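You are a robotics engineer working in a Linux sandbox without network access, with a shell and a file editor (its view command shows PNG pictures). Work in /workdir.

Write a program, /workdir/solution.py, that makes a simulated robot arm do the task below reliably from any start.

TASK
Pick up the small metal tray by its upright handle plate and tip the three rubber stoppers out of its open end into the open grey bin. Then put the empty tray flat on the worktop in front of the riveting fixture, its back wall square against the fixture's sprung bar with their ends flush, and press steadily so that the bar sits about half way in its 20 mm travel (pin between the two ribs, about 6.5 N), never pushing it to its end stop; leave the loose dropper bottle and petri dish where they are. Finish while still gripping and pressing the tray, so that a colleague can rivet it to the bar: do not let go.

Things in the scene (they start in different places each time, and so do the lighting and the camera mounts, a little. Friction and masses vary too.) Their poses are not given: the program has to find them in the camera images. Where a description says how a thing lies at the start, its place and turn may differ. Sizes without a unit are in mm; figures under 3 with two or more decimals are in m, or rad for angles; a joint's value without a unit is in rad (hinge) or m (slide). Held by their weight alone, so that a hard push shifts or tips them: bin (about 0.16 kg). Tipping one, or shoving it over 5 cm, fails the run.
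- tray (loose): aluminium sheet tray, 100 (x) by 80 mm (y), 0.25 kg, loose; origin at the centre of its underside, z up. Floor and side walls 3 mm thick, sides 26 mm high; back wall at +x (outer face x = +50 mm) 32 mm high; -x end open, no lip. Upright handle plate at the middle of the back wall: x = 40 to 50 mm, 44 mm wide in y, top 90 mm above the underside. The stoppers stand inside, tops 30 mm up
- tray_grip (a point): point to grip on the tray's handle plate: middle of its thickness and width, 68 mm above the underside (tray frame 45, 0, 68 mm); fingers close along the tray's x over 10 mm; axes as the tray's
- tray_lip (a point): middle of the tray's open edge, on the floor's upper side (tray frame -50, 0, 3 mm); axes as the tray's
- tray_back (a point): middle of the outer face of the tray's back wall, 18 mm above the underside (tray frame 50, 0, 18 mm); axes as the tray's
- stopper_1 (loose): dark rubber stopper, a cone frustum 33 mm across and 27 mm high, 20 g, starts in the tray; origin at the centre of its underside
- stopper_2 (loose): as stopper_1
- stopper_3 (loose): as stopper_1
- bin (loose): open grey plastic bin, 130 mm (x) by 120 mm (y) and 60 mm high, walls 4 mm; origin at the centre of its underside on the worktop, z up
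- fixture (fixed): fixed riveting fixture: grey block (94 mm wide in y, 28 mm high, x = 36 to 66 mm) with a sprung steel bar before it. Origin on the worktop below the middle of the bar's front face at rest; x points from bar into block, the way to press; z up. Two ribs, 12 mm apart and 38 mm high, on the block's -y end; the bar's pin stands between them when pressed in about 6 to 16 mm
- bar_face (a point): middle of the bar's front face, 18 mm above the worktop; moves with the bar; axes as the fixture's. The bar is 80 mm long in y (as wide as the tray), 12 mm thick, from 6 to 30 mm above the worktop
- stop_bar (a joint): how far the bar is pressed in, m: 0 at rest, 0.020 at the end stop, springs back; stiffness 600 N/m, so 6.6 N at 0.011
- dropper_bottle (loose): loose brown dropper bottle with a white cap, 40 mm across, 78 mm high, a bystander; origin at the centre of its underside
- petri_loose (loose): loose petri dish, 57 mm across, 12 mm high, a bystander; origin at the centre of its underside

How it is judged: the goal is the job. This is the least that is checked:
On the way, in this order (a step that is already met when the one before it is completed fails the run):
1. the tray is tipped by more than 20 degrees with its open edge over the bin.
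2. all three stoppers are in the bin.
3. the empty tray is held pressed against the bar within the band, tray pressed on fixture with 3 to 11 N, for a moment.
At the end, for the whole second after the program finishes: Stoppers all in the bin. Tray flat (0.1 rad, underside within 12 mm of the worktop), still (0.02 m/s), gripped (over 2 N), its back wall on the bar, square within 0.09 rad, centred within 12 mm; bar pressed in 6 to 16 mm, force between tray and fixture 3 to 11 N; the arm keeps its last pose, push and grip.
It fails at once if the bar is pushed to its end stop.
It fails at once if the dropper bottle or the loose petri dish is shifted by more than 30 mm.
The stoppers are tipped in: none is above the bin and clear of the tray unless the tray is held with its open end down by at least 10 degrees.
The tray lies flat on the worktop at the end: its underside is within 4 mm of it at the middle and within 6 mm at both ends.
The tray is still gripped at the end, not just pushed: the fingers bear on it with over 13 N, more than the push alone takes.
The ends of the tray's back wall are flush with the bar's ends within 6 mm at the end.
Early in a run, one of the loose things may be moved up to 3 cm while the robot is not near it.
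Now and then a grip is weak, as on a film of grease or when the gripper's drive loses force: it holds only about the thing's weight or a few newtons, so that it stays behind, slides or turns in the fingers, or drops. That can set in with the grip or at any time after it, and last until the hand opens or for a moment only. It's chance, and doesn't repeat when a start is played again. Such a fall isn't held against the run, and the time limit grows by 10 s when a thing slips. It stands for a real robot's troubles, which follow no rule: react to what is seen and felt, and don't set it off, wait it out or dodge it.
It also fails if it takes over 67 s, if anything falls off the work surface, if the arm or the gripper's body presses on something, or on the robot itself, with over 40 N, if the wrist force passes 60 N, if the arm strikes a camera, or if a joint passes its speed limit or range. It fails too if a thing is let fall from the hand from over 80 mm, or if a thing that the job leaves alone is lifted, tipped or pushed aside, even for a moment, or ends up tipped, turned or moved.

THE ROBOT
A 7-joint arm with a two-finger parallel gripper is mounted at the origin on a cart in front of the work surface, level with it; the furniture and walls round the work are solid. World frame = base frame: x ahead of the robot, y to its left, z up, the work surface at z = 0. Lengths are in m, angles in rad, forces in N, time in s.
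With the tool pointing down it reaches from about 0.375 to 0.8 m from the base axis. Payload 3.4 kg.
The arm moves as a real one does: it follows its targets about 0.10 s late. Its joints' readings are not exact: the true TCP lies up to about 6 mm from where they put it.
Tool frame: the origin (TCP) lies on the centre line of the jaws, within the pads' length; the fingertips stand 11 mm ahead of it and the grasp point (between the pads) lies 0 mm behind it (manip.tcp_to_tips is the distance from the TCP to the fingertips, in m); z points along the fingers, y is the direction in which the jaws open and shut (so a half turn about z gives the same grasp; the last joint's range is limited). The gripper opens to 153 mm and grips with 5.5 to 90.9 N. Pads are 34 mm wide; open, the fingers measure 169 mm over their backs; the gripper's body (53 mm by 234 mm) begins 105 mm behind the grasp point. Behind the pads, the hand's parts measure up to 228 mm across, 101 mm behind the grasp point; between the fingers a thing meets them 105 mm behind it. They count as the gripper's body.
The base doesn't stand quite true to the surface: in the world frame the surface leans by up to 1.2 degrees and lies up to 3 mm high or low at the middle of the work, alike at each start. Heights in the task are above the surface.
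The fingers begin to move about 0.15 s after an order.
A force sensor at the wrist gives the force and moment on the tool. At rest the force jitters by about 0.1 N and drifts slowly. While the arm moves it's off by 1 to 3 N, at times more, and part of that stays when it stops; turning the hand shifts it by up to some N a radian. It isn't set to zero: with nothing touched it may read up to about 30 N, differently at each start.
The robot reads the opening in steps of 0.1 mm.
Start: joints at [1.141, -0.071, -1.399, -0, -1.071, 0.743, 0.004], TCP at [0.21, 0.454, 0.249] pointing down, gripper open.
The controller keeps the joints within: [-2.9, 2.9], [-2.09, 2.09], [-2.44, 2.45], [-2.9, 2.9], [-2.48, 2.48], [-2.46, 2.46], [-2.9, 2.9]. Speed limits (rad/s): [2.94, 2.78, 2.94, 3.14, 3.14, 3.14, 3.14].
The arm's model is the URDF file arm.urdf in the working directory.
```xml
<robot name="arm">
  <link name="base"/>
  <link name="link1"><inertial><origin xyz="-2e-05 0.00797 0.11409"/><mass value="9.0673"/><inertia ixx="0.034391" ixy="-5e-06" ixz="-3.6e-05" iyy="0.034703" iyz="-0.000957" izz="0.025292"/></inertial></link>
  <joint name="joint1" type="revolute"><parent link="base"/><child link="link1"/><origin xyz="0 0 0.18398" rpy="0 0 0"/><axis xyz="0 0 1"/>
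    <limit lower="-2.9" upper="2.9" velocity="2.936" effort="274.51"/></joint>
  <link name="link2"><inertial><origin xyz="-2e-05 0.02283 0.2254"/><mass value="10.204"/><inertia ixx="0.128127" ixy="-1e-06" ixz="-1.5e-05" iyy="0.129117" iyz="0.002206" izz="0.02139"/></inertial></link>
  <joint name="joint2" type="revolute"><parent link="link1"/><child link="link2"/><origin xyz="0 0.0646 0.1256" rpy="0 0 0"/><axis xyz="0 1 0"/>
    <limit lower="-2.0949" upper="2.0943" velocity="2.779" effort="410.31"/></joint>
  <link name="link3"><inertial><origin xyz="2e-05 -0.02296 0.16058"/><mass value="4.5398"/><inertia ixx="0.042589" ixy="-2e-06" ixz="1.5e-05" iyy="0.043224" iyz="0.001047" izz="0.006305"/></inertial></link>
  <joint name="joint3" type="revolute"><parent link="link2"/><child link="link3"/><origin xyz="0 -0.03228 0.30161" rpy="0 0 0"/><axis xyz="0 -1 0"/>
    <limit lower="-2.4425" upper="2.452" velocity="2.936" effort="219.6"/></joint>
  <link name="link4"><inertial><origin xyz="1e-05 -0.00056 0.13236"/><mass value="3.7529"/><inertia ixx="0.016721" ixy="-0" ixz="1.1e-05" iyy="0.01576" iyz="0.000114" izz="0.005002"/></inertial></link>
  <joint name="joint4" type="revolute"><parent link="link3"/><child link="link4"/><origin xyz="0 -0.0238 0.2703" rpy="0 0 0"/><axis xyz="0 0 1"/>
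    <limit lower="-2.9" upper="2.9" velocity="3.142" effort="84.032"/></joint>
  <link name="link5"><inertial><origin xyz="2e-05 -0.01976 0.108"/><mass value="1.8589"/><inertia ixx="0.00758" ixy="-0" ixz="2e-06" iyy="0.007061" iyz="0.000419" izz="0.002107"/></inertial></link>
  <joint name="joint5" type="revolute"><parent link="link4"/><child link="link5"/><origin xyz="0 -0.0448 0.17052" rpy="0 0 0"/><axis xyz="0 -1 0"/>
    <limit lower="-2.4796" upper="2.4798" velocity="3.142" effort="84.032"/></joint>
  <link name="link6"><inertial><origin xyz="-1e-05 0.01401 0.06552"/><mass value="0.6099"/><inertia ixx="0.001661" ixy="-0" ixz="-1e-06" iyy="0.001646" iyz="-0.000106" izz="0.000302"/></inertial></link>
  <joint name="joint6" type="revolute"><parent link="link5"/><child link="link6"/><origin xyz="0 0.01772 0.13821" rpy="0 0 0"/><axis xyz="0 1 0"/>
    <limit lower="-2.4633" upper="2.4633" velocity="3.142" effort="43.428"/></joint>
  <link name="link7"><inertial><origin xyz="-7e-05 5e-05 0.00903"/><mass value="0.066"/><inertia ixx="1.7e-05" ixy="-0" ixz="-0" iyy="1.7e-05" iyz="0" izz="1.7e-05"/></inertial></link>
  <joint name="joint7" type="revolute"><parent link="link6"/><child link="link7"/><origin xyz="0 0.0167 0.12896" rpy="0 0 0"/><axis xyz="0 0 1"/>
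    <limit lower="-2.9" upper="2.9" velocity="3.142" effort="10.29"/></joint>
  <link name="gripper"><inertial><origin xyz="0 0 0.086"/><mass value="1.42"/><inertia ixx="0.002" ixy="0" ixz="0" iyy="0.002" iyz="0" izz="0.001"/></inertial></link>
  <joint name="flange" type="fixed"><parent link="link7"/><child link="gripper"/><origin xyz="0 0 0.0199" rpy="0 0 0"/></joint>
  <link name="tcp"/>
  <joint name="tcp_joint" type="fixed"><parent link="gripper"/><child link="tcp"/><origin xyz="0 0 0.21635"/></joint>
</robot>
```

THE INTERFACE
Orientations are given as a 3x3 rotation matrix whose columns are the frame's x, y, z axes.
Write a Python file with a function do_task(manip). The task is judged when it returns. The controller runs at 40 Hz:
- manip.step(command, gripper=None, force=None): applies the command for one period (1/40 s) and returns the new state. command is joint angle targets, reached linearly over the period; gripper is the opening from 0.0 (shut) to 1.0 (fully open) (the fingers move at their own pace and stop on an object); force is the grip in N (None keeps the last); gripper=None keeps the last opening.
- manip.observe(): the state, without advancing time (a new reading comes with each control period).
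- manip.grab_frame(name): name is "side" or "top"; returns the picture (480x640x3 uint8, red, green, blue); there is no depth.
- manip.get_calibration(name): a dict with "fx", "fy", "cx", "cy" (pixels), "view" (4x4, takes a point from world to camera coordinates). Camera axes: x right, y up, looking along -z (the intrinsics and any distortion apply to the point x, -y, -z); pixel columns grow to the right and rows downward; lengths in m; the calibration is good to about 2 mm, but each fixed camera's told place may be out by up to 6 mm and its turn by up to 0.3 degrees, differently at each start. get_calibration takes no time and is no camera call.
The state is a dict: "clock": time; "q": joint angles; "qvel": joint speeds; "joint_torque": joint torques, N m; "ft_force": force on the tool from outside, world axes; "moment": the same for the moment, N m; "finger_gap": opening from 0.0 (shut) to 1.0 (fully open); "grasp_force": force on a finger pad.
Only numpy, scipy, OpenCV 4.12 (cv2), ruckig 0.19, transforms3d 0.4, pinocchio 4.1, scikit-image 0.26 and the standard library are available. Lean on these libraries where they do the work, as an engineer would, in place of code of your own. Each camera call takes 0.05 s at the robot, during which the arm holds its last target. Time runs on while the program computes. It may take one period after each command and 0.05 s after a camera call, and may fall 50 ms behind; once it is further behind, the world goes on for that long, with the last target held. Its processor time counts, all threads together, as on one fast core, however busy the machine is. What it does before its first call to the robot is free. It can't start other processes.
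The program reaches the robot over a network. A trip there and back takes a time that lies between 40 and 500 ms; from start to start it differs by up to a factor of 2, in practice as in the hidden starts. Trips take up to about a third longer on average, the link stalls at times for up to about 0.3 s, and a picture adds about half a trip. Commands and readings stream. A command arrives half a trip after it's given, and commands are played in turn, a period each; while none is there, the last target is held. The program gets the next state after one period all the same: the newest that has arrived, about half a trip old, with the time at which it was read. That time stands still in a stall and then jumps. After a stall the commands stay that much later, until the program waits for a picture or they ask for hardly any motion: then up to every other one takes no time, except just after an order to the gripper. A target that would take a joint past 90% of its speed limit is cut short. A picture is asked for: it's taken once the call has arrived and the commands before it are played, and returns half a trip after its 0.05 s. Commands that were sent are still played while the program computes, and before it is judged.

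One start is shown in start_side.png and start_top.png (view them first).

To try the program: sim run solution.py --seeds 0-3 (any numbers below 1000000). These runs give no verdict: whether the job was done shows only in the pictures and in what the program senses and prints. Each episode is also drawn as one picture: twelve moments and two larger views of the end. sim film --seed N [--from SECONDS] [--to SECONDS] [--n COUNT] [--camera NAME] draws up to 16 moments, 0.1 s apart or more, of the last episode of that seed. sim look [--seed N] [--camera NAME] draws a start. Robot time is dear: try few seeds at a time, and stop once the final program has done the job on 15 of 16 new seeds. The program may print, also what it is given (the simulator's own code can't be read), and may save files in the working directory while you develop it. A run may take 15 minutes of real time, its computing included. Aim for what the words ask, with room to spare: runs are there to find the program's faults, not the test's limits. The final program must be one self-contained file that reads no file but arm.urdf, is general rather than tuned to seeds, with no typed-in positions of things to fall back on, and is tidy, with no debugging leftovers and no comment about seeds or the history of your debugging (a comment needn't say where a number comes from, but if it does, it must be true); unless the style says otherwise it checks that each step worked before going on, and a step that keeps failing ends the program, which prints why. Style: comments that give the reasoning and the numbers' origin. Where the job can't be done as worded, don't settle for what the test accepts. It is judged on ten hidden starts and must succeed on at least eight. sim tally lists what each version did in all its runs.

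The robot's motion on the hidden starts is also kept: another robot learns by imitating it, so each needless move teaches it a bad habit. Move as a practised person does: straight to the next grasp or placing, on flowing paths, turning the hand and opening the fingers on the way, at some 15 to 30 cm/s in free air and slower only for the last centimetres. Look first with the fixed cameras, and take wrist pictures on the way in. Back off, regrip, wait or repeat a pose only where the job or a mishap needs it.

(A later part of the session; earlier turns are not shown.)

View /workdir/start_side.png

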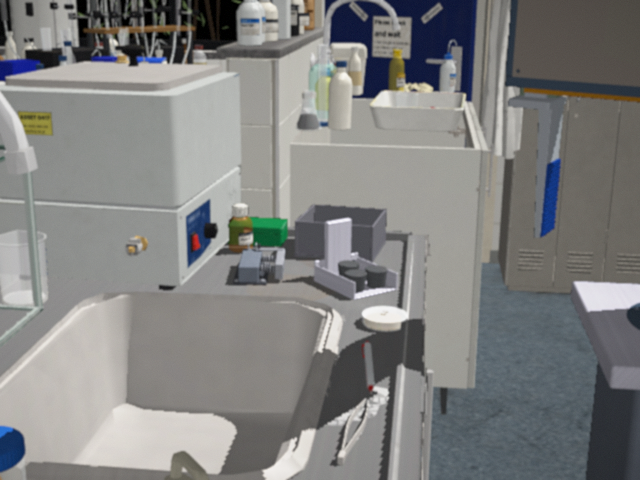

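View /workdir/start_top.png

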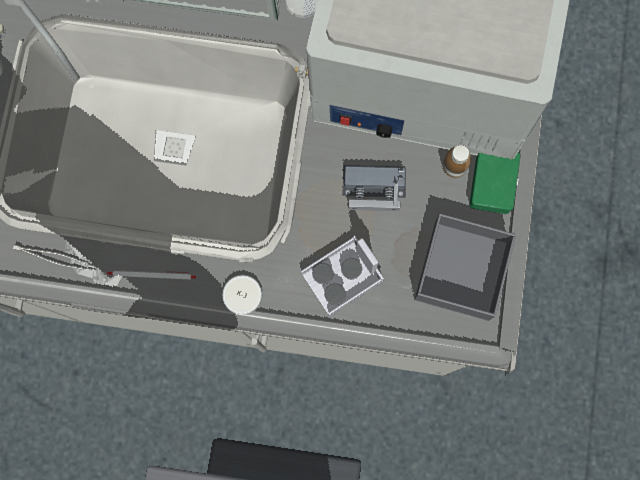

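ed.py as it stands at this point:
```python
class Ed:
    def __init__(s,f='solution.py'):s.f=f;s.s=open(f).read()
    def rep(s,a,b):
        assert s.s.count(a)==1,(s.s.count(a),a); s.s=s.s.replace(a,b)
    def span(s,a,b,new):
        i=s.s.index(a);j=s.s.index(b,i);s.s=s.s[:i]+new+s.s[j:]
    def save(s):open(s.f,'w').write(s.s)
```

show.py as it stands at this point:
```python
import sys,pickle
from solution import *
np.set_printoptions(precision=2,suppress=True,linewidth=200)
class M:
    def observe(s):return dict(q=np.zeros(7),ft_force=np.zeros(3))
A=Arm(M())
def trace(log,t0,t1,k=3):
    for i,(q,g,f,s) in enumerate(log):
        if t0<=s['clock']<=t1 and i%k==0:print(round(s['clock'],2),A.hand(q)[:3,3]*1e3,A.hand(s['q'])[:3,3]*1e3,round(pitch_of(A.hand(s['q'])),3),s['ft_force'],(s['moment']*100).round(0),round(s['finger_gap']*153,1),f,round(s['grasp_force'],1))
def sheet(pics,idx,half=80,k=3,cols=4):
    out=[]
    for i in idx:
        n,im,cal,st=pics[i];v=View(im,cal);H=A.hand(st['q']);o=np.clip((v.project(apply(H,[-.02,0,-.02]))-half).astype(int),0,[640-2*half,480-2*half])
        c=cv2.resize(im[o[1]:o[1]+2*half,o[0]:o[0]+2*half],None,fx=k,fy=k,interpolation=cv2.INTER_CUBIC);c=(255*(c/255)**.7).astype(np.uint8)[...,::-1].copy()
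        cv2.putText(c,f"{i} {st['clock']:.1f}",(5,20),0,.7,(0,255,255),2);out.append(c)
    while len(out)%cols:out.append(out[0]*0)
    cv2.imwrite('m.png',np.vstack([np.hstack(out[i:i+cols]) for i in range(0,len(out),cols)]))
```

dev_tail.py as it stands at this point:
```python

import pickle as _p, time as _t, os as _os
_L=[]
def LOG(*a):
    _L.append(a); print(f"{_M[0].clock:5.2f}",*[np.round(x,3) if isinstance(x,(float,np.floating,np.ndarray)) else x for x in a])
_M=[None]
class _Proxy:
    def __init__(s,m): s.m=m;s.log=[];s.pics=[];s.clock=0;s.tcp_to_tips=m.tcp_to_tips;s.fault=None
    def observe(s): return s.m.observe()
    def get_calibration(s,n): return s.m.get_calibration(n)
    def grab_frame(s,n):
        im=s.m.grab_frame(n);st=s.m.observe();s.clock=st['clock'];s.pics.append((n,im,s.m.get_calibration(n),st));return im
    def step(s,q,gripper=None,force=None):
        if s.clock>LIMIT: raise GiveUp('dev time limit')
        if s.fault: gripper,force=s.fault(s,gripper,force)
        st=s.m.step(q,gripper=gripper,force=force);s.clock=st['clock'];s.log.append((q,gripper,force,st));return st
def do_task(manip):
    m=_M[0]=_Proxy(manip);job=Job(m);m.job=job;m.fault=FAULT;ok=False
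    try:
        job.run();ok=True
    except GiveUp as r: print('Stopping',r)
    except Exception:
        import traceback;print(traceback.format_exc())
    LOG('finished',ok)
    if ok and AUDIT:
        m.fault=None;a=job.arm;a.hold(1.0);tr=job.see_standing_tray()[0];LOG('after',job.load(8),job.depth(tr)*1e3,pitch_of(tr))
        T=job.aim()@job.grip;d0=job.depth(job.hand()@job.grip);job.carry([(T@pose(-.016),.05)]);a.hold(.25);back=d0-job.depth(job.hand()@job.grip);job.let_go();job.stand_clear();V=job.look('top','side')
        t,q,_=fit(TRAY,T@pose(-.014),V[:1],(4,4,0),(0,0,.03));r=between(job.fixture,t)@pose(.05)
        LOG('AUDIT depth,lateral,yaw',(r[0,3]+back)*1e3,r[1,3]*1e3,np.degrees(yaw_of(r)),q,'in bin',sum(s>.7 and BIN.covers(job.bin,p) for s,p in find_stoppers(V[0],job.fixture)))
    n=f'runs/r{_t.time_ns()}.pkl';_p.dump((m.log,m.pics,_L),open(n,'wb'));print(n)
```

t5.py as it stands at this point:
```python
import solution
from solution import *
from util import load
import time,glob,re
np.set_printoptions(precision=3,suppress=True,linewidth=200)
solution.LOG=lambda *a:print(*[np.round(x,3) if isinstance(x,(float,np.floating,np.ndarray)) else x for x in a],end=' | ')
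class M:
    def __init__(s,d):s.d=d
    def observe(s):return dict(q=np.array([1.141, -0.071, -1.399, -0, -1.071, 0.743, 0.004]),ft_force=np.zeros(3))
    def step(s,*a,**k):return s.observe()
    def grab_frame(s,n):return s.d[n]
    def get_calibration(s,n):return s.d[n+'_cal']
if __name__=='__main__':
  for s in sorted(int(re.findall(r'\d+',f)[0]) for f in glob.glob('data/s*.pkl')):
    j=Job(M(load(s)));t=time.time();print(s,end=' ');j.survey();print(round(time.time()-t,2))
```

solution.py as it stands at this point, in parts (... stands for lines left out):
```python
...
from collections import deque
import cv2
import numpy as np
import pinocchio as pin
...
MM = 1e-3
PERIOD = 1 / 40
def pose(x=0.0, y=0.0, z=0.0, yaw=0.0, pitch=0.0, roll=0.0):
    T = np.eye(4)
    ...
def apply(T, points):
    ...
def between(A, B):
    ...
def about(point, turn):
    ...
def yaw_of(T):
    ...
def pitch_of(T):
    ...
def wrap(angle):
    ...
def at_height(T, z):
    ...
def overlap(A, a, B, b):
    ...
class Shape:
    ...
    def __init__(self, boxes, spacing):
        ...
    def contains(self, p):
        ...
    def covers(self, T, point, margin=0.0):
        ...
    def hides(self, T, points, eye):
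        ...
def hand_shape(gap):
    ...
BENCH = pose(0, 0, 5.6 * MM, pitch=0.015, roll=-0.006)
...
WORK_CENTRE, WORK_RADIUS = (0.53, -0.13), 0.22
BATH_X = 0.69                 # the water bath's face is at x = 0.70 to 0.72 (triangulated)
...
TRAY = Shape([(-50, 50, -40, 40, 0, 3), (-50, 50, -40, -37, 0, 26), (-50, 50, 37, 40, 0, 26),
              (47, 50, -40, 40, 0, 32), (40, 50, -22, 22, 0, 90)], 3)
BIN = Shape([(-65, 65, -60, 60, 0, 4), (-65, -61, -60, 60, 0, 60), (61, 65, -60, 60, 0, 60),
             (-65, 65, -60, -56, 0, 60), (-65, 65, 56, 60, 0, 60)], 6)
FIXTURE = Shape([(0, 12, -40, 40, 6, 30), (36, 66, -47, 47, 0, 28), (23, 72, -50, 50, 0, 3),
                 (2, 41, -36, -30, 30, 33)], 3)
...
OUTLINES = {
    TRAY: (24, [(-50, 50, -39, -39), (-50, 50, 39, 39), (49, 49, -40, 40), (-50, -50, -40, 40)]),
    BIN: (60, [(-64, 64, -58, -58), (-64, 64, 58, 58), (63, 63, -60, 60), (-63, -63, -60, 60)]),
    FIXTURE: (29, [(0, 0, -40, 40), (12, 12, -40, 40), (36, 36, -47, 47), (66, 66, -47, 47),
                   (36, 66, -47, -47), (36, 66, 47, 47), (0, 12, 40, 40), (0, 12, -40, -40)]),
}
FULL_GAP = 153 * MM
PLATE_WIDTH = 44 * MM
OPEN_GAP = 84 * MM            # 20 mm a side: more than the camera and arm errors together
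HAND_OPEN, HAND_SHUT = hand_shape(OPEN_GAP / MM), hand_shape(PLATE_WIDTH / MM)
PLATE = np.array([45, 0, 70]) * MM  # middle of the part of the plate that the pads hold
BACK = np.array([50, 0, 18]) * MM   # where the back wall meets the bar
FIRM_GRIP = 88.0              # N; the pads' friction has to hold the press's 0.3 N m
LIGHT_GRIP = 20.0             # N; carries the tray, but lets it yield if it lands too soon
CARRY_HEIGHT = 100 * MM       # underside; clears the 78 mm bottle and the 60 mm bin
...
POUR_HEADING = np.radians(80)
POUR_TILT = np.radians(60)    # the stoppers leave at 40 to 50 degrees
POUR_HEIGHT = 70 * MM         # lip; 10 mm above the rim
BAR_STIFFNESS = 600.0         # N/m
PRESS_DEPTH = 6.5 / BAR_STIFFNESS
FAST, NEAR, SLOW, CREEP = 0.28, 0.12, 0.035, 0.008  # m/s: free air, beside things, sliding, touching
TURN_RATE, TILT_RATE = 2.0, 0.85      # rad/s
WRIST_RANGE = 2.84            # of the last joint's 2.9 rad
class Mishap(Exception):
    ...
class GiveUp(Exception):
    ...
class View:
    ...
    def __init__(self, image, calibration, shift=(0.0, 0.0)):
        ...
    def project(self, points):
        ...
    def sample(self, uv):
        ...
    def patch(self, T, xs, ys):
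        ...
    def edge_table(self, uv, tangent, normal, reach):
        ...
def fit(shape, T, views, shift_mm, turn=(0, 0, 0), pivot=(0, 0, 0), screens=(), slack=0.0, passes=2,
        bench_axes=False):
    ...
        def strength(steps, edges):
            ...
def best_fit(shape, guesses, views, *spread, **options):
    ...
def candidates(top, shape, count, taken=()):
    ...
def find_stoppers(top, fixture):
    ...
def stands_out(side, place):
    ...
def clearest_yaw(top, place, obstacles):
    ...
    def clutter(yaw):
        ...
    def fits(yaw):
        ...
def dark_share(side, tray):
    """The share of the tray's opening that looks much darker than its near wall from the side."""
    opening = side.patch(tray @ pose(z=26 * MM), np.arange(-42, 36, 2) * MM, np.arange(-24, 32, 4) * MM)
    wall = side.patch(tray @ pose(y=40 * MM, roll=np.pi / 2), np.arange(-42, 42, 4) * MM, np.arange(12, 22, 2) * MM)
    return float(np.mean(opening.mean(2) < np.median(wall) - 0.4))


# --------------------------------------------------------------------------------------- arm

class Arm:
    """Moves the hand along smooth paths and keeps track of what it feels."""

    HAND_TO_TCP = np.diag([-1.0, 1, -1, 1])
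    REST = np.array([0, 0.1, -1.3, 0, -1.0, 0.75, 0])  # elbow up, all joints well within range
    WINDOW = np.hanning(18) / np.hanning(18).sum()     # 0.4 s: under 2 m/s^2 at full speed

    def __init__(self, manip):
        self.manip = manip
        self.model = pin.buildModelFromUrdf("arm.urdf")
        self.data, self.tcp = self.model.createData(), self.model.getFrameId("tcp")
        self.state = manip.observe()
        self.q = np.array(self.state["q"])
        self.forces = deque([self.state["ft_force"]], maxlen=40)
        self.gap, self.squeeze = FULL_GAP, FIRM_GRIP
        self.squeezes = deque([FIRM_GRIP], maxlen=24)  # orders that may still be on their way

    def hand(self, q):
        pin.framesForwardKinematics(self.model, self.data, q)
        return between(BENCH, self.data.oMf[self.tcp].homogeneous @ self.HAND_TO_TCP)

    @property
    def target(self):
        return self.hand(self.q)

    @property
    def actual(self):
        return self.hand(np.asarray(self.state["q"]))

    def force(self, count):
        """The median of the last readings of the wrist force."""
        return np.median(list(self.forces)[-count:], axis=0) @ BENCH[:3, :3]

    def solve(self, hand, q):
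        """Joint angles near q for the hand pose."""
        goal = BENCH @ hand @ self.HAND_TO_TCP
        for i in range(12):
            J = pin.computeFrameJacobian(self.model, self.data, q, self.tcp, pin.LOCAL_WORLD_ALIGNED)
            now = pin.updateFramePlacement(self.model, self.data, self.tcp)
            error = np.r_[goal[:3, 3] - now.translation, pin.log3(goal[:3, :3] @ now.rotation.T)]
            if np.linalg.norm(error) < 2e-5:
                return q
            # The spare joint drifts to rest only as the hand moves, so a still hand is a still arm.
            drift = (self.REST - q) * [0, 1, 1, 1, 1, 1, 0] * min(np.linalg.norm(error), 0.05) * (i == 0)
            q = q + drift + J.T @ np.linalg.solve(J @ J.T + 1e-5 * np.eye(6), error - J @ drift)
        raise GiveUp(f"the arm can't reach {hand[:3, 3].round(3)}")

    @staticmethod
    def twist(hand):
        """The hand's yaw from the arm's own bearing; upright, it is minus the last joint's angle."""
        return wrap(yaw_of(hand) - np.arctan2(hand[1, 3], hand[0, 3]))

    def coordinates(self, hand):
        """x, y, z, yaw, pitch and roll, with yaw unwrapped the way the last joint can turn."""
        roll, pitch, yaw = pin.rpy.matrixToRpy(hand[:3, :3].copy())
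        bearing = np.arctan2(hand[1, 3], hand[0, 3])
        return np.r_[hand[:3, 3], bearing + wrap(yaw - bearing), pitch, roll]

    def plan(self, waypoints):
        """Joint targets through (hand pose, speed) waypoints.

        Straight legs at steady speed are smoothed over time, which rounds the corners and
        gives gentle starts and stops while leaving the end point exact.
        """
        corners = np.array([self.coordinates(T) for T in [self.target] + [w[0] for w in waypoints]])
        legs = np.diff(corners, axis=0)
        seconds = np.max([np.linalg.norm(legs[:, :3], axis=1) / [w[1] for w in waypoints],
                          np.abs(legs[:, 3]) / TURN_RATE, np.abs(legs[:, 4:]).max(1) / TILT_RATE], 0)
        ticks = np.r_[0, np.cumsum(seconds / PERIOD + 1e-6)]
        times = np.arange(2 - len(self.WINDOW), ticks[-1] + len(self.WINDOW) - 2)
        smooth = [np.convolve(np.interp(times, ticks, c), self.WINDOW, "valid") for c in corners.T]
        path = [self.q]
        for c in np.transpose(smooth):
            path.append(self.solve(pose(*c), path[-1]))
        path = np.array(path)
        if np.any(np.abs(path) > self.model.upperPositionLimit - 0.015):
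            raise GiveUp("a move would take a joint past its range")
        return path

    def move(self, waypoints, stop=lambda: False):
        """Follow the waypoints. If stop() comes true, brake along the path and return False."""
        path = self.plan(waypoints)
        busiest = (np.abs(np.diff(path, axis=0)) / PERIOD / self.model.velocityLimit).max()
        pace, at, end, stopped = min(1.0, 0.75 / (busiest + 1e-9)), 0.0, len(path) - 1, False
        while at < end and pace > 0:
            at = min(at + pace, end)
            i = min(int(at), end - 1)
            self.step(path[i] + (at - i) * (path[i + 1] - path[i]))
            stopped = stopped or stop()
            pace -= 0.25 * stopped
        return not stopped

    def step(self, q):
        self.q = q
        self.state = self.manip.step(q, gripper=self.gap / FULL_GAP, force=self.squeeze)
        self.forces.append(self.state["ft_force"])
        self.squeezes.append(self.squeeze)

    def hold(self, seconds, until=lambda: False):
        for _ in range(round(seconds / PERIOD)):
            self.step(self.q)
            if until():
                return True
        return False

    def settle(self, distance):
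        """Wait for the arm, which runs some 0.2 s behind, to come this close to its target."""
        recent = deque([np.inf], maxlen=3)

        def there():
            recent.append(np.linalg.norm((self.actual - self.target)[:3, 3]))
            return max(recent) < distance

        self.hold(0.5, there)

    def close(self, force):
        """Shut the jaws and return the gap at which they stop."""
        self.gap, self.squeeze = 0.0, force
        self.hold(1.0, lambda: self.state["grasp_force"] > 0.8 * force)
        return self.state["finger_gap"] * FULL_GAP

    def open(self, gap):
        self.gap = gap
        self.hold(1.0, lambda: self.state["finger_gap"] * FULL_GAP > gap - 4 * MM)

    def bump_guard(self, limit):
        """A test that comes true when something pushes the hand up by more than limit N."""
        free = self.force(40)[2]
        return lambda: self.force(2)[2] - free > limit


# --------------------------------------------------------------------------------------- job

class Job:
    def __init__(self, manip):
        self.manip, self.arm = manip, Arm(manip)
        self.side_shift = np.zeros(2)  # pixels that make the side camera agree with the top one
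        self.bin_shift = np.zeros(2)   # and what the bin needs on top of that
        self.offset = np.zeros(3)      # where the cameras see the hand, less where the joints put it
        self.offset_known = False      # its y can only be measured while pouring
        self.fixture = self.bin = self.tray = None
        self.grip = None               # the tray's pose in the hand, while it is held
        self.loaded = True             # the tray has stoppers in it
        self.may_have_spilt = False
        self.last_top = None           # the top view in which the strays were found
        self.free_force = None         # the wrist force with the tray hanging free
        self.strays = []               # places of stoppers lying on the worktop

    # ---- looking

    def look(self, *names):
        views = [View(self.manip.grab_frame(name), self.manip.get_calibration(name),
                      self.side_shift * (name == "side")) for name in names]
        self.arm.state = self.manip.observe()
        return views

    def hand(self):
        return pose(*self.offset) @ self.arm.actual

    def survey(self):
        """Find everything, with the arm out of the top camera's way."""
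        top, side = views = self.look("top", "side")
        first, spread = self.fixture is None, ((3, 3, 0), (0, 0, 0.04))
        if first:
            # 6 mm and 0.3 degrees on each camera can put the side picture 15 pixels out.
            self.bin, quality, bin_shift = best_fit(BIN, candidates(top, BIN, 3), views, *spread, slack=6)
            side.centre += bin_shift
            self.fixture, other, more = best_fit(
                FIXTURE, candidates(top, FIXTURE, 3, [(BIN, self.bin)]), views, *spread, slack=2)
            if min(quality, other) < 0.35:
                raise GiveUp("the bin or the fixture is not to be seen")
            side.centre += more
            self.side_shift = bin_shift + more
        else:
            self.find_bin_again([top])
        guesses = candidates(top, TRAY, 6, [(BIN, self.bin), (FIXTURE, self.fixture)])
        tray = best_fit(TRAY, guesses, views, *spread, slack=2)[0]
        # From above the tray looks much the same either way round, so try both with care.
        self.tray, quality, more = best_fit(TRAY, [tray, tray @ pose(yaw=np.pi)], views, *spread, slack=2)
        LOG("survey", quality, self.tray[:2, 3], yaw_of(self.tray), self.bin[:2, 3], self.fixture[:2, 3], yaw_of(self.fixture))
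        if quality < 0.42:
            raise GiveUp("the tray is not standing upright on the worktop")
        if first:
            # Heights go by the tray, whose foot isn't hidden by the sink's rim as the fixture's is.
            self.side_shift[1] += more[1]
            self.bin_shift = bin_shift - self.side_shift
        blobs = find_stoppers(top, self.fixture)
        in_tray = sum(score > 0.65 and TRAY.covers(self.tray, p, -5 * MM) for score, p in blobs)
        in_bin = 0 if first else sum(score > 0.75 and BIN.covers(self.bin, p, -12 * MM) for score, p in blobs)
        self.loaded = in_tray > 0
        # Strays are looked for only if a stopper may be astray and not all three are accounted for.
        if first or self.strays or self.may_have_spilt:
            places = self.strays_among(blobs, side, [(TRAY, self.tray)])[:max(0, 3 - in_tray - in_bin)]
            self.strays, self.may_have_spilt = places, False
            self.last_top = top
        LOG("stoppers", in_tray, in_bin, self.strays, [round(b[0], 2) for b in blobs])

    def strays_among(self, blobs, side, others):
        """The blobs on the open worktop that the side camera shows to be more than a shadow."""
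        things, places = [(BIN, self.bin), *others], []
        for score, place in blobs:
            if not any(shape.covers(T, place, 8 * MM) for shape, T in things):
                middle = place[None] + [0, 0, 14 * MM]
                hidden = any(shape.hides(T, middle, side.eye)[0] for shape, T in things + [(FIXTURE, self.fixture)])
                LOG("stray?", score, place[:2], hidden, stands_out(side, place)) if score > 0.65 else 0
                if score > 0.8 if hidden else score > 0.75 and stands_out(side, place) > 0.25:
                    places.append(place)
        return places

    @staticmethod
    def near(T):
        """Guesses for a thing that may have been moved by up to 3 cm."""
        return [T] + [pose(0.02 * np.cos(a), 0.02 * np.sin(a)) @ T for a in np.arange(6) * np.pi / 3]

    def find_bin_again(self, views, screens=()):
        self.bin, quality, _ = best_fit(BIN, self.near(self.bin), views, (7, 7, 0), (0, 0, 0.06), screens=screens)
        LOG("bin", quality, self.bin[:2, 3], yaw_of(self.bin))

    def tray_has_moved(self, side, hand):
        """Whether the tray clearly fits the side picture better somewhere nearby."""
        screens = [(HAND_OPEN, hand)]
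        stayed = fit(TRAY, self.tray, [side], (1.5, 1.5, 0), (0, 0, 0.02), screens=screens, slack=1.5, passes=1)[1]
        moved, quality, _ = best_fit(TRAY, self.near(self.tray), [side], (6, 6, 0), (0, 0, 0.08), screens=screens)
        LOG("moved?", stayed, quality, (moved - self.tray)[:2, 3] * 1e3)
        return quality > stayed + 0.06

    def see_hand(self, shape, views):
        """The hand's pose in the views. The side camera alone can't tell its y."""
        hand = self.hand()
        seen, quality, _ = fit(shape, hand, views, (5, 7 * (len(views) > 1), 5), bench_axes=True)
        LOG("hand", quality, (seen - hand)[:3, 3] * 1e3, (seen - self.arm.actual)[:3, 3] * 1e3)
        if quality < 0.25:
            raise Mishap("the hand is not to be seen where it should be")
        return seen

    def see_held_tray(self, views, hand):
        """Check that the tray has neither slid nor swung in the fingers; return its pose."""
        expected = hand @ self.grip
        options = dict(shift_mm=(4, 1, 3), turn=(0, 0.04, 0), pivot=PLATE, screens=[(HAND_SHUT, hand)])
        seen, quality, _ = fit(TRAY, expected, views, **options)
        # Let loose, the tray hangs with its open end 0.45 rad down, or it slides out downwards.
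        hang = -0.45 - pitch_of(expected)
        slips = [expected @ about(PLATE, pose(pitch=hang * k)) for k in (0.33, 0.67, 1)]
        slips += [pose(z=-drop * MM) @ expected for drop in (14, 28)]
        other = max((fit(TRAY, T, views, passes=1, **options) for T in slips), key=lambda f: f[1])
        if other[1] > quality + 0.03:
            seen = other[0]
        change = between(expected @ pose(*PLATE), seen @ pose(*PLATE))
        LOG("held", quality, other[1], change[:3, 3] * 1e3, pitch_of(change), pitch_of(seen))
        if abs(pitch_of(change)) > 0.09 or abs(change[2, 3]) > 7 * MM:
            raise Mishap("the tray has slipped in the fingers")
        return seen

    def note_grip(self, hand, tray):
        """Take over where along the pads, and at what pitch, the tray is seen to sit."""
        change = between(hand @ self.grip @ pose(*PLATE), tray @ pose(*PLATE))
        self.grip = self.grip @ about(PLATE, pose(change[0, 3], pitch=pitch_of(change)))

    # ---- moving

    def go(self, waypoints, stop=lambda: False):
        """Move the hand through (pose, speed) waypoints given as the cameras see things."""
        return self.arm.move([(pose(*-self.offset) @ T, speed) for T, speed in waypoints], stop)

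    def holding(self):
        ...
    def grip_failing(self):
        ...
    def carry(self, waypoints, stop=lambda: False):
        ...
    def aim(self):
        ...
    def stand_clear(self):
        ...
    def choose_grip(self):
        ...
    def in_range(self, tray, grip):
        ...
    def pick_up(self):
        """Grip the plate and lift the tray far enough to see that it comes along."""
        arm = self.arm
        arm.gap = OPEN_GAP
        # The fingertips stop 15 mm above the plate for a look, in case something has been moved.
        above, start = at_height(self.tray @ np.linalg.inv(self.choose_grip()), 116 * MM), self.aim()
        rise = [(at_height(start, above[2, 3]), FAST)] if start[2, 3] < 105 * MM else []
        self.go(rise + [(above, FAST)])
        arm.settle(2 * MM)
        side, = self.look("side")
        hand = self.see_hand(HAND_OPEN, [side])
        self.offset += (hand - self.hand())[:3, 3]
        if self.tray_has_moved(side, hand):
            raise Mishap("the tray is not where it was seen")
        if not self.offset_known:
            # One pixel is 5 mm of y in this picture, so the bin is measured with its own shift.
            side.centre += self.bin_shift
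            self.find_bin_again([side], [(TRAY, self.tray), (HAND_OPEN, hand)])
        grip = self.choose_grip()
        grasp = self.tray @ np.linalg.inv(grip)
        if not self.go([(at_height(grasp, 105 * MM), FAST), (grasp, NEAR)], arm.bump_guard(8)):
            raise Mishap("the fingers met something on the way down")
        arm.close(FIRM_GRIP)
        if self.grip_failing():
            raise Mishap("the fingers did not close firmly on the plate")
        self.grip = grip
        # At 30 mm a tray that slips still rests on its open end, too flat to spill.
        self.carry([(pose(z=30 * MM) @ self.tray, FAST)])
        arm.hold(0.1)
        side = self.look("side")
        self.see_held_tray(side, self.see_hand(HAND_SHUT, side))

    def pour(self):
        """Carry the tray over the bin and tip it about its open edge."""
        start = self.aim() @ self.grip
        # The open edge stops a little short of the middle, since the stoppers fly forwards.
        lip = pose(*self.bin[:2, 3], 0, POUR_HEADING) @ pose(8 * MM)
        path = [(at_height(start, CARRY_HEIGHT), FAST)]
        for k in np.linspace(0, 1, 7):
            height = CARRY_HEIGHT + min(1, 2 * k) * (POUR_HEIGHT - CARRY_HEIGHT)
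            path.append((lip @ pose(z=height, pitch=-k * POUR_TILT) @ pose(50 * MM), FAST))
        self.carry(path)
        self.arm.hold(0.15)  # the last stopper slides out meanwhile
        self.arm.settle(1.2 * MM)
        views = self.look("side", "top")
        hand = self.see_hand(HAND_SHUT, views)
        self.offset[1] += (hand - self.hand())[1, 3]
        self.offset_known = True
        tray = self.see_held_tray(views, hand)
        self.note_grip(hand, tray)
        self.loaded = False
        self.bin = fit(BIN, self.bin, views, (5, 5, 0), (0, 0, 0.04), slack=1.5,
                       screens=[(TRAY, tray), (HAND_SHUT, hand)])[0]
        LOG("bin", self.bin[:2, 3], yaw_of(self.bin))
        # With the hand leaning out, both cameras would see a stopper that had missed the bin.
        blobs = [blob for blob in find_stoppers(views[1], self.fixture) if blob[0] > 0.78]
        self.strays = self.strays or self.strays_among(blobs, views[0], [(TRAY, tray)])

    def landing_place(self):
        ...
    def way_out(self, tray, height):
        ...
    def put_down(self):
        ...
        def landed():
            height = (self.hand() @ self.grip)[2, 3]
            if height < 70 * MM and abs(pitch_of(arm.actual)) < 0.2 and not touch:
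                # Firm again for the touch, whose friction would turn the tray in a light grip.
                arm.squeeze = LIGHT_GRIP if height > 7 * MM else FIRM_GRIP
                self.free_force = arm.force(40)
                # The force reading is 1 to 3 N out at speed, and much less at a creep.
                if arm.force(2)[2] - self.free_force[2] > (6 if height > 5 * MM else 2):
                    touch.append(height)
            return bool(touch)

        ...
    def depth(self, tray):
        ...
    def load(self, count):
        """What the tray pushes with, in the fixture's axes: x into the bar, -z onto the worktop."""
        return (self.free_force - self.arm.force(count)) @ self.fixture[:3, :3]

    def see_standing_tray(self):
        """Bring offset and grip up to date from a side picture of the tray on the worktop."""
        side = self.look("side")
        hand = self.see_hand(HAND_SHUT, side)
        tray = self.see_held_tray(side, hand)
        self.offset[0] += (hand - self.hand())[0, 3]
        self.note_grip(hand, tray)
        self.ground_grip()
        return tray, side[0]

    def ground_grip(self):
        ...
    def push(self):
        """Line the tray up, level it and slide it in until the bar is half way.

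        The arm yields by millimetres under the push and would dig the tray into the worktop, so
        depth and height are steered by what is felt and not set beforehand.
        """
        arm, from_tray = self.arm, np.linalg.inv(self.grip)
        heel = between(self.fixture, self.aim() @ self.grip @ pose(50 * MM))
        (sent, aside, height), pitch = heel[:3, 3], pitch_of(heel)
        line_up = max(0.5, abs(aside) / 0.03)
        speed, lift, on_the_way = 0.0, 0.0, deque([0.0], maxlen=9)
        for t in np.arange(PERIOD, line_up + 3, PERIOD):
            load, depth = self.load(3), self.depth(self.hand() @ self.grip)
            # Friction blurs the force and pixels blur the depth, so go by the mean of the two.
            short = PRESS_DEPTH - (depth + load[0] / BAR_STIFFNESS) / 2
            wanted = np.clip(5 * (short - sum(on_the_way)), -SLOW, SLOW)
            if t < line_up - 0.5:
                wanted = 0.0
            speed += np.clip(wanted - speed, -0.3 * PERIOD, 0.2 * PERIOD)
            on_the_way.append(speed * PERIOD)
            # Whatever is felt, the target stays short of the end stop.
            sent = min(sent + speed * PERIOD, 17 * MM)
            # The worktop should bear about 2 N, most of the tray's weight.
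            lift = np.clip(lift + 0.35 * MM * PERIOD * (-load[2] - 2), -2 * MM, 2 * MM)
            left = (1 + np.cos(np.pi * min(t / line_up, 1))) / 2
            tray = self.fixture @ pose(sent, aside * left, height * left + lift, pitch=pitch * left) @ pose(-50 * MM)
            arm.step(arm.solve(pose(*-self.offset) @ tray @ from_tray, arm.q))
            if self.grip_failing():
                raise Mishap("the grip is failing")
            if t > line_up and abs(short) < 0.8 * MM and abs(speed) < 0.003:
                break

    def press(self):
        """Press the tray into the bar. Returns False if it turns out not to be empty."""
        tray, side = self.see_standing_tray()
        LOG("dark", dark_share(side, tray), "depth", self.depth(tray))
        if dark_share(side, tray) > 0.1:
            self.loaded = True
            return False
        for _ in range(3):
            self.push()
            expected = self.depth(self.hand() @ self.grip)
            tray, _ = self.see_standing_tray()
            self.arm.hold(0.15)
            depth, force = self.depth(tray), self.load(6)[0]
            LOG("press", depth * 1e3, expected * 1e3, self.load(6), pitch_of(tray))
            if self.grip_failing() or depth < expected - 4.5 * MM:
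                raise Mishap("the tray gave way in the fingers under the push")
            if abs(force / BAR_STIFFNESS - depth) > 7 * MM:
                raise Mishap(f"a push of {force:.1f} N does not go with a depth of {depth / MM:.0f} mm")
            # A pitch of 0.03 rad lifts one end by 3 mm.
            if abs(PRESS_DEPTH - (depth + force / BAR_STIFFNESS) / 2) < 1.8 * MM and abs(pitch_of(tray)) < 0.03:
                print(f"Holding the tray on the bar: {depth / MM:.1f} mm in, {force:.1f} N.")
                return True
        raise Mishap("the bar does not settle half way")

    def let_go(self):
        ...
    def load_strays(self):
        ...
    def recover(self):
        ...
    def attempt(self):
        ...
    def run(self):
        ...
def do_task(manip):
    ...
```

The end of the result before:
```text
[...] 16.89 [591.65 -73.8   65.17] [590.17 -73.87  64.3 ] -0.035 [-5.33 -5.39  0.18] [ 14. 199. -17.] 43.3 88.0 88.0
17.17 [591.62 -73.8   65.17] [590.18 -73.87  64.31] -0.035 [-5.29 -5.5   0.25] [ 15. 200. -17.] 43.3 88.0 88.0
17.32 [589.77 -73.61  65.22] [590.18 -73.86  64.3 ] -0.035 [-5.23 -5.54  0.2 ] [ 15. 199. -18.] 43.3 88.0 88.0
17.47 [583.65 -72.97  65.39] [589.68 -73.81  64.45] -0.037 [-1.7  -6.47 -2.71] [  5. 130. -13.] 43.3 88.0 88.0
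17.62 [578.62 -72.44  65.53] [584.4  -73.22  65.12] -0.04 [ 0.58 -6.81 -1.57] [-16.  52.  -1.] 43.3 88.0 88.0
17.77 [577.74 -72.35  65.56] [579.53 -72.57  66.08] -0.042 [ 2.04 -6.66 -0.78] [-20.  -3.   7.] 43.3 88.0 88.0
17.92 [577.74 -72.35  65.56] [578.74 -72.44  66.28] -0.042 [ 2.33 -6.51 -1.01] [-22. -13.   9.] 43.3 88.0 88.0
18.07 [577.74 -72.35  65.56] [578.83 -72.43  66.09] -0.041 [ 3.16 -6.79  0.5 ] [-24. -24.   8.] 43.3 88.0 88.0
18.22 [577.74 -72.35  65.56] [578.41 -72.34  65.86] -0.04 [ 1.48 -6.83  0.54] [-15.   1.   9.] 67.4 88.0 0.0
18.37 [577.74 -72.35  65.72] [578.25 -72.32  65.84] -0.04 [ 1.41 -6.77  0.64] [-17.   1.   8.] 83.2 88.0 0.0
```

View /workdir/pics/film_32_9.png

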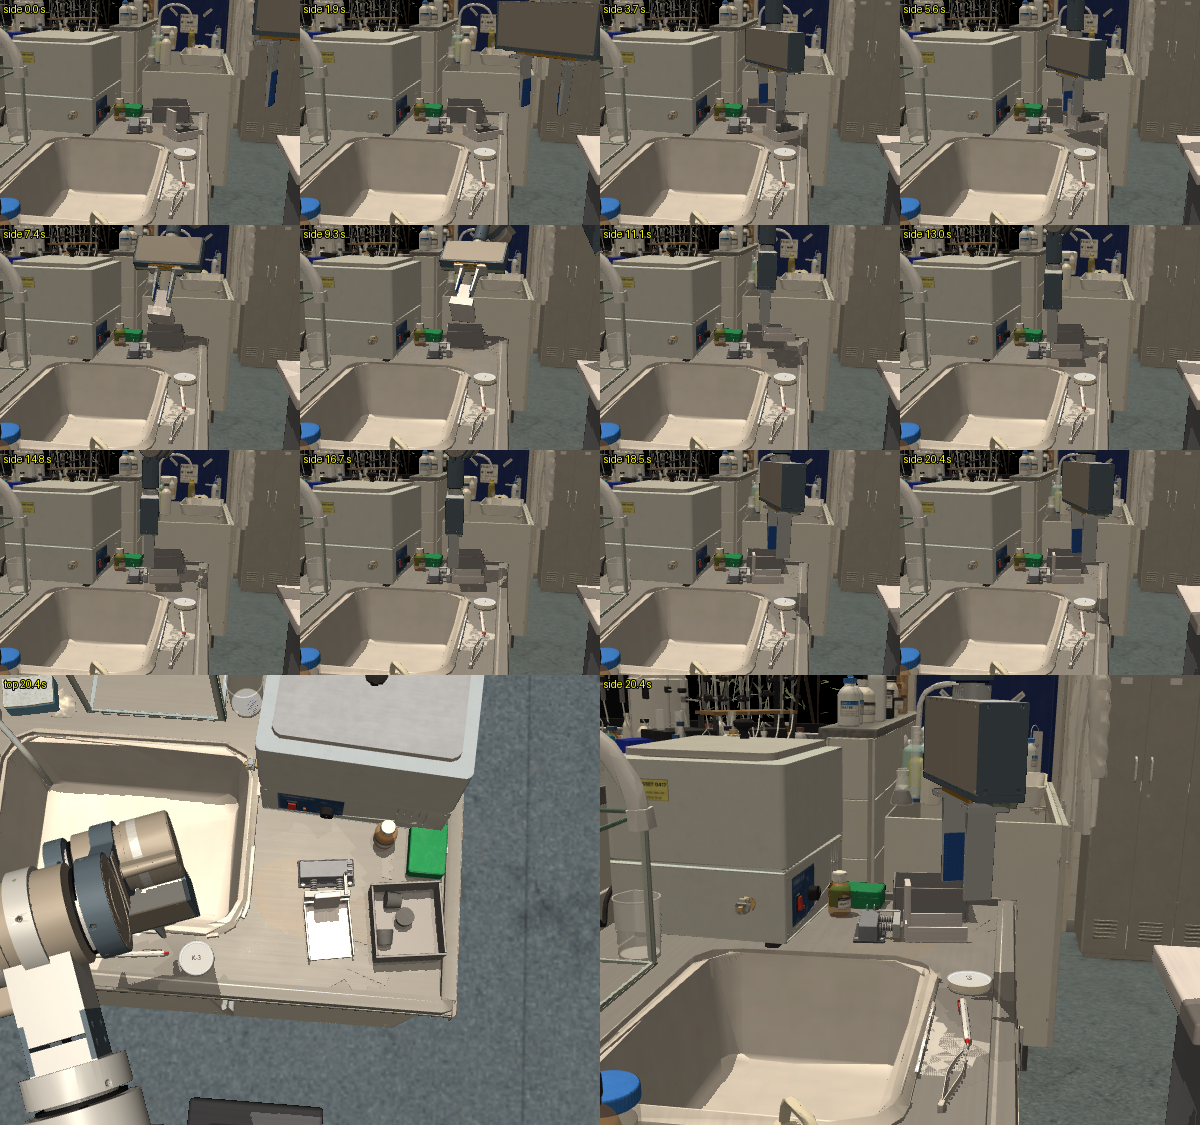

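```bash
cd /workdir; python - <<'E'
from ed import *
e=Ed()
e.rep("    REST = np.array([0, 0.1, -1.3, 0, -1.0, 0.75, 0])  # elbow up, all joints well within range\n","    # Elbow up, with the bulky wrist straight above the hand, where it hides least of the tray.\n    REST = np.array([0, 0.4, -1.1, 0, -1.7, 0.0, 0])\n")
e.rep("* min(np.linalg.norm(error), 0.05) * (i == 0)","* min(2 * np.linalg.norm(error), 0.05) * (i == 0)")
e.rep('''        self.forces = deque([self.state["ft_force"]], maxlen=40)''','''        self.forces = deque([np.r_[self.state["ft_force"], self.state["moment"][2]]], maxlen=40)''')
e.rep('''self.forces.append(self.state["ft_force"])''','''self.forces.append(np.r_[self.state["ft_force"], self.state["moment"][2]])''')
e.rep('''        """The median of the last readings of the wrist force."""
        return np.median(list(self.forces)[-count:], axis=0) @ BENCH[:3, :3]''','''        """The median of the last readings of the wrist's force (x, y, z) and moment about z."""
        return np.median(list(self.forces)[-count:], axis=0)''')
e.rep('''        """What the tray pushes with, in the fixture's axes: x into the bar, -z onto the worktop."""
        return (self.free_force - self.arm.force(count)) @ self.fixture[:3, :3]''','''        """The tray's push into the bar, its weight on the worktop and the moment that squares it."""
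        felt = self.arm.force(count) - self.free_force
        return -felt[:3] @ self.fixture[:3, 0], felt[2], felt[3]''')
e.rep("                self.free_force = arm.force(40)\n","                self.free_force = arm.force(30)\n")
e.span("        (sent, aside, height), pitch =","    def press(self)",'''        (sent, aside, height), pitch, yaw = heel[:3, 3], pitch_of(heel), yaw_of(heel)
        line_up = max(0.5, abs(aside) / 0.03)
        speed, lift, turn, on_the_way = 0.0, 0.0, 0.0, deque([0.0], maxlen=9)
        for t in np.arange(PERIOD, line_up + 3, PERIOD):
            push, weight, moment = self.load(3)
            # Friction blurs the force and pixels blur the depth, so go by the mean of the two.
            short = PRESS_DEPTH - (self.depth(self.hand() @ self.grip) + push / BAR_STIFFNESS) / 2
            wanted = np.clip(6 * (short - 0.7 * sum(on_the_way)), -SLOW, SLOW) * (t > line_up - 0.5)
            speed += np.clip(wanted - speed, -0.3 * PERIOD, 0.2 * PERIOD)
            on_the_way.append(speed * PERIOD)
            # Whatever is felt, the target stays short of the end stop.
            sent = min(sent + speed * PERIOD, 17 * MM)
            # The worktop should bear about 2 N, most of the tray's weight.
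            lift = np.clip(lift + 0.35 * MM * PERIOD * (weight - 2), -2 * MM, 2 * MM)
            # Touching at one corner only gives 6.5 N x 40 mm = 0.26 N m; turn the way it pushes.
            turn = np.clip(turn + 0.12 * PERIOD * moment * (push > 2), -0.06, 0.06)
            left = (1 + np.cos(np.pi * min(t / line_up, 1))) / 2
            heel = pose(sent, aside * left, height * left + lift, yaw * left + turn, pitch * left)
            arm.step(arm.solve(pose(*-self.offset) @ self.fixture @ heel @ pose(-50 * MM) @ from_tray, arm.q))
            if self.grip_failing():
                raise Mishap("the grip is failing")
            if t > line_up and abs(short) < 0.8 * MM and abs(speed) < 0.003 and abs(moment) < 0.16:
                break
        LOG("pushed", t, turn, lift * 1e3, sent * 1e3)

''')
e.rep("turn=(0, 0.04, 0), pivot=PLATE","turn=(0, 0.04, 0.04), pivot=PLATE")
e.rep("change[:3, 3] * 1e3, pitch_of(change), pitch_of(seen))","change[:3, 3] * 1e3, pitch_of(change), pitch_of(seen), 'yaw', yaw_of(change))")
e.span("    def note_grip","    # ---- moving",'''    def note_grip(self, hand, tray, with_yaw):
        """Take over how the tray is seen to sit: friction keeps it a few degrees askew in the pads."""
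        change = between(hand @ self.grip @ pose(*PLATE), tray @ pose(*PLATE))
        self.grip = self.grip @ about(PLATE, pose(change[0, 3], 0, 0, yaw_of(change) * with_yaw, pitch_of(change)))

''')
e.rep('''        self.note_grip(hand, tray)
        self.loaded''','''        self.note_grip(hand, tray, with_yaw=True)
        self.loaded''')
e.rep('''        self.note_grip(hand, tray)
        self.ground_grip()''','''        self.note_grip(hand, tray, with_yaw=False)
        self.ground_grip()''')
e.rep('''        side = self.look("side")
        hand = self.see_hand(HAND_SHUT, side)
        tray = self.see_held_tray(side, hand)
        self.offset[0]''','''        side = self.look("side", "top")[:1]
        hand = self.see_hand(HAND_SHUT, side)
        tray = self.see_held_tray(side, hand)
        self.offset[0]''')
e.rep("self.load(6), pitch_of(tray))","np.array(self.load(6)), pitch_of(tray))")
e.save()
t=Ed('dev_tail.py');t.rep("job.load(8),","np.array(job.load(8)),");t.rep("a.hold(1.0)","a.hold(0.6)");t.save()
E
sed -i 's/ft_force=np.zeros(3))/ft_force=np.zeros(3),moment=np.zeros(3))/' show.py t5.py
cat > kt.py <<'E'
# offline kinematic sweep of the nominal paths
from show import *
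import solution,itertools
solution.LOG=lambda *a:None
class K:
    def __init__(s):s.q=np.array([1.141,-0.071,-1.399,0,-1.071,0.743,0.004]);s.Q=[]
    def observe(s):return dict(q=s.q,ft_force=np.zeros(3),moment=np.zeros(3),finger_gap=44/153,grasp_force=90)
    def step(s,q,**k):s.q=q;s.Q.append(q);return s.observe()
rng=np.random.default_rng(0);bad=0;worst=0;mx=0;lo=np.ones(7)*9;hi=-lo;fin=[];D=[]
for n in range(150):
    m=K();j=Job(m);j.tray=pose(rng.uniform(.43,.54),rng.uniform(-.15,-.03),0,rng.uniform(-np.pi,np.pi));j.bin=pose(rng.uniform(.42,.555),rng.uniform(-.325,-.2),0,rng.uniform(-.2,.2));j.fixture=pose(rng.uniform(.55,.615),rng.uniform(-.14,-.035),0,rng.uniform(-.2,.2))
    try:
        g=j.choose_grip();j.go([(at_height(j.tray@np.linalg.inv(g),.116),FAST)]);j.go([(j.tray@np.linalg.inv(g),FAST)]);j.grip=g
        j.look=None
        try:j.pour()
        except TypeError:pass
        try:j.put_down()
        except Mishap:pass
    except GiveUp as e:bad+=1;print(e,j.bin[:2,3],yaw_of(j.tray),j.tray[:2,3]);continue
    Q=np.array(m.Q);lo=np.minimum(lo,Q.min(0));hi=np.maximum(hi,Q.max(0));fin.append(Q[-1]);D.append(len(Q)/40)
    P=np.array([apply(A.hand(q),[(a*.0265,b*.117,z) for a in(-1,1) for b in(-1,1) for z in(.11,.215)]) for q in Q[::3]]).reshape(-1,3)
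    P=P[(P[:,2]<.295)&(P[:,1]<.01)&(P[:,1]>-.35)];c=(P[:,0]-(.718+.065*P[:,1])).max();worst=max(worst,c+1)
    if c>-.012:print('bath',round(c*1e3),j.bin[:2,3],j.tray[:2,3],yaw_of(j.tray),j.fixture[0,3])
print(bad,'bath',worst-1,lo,hi,np.mean(fin,0),np.std(fin,0),np.mean(D),max(D))
E
python kt.py
```

```text
0 bath -0.017327633826398126 [-1.16 -0.26 -1.66 -0.01 -1.91 -0.29 -2.81] [ 1.14  1.19 -0.32  0.88 -1.05  1.26  2.83] [-0.14  0.51 -1.09 -0.01 -1.59 -0.04  0.06] [0.05 0.05 0.07 0.   0.03 0.04 0.73] 10.731666666666667 12.075
```

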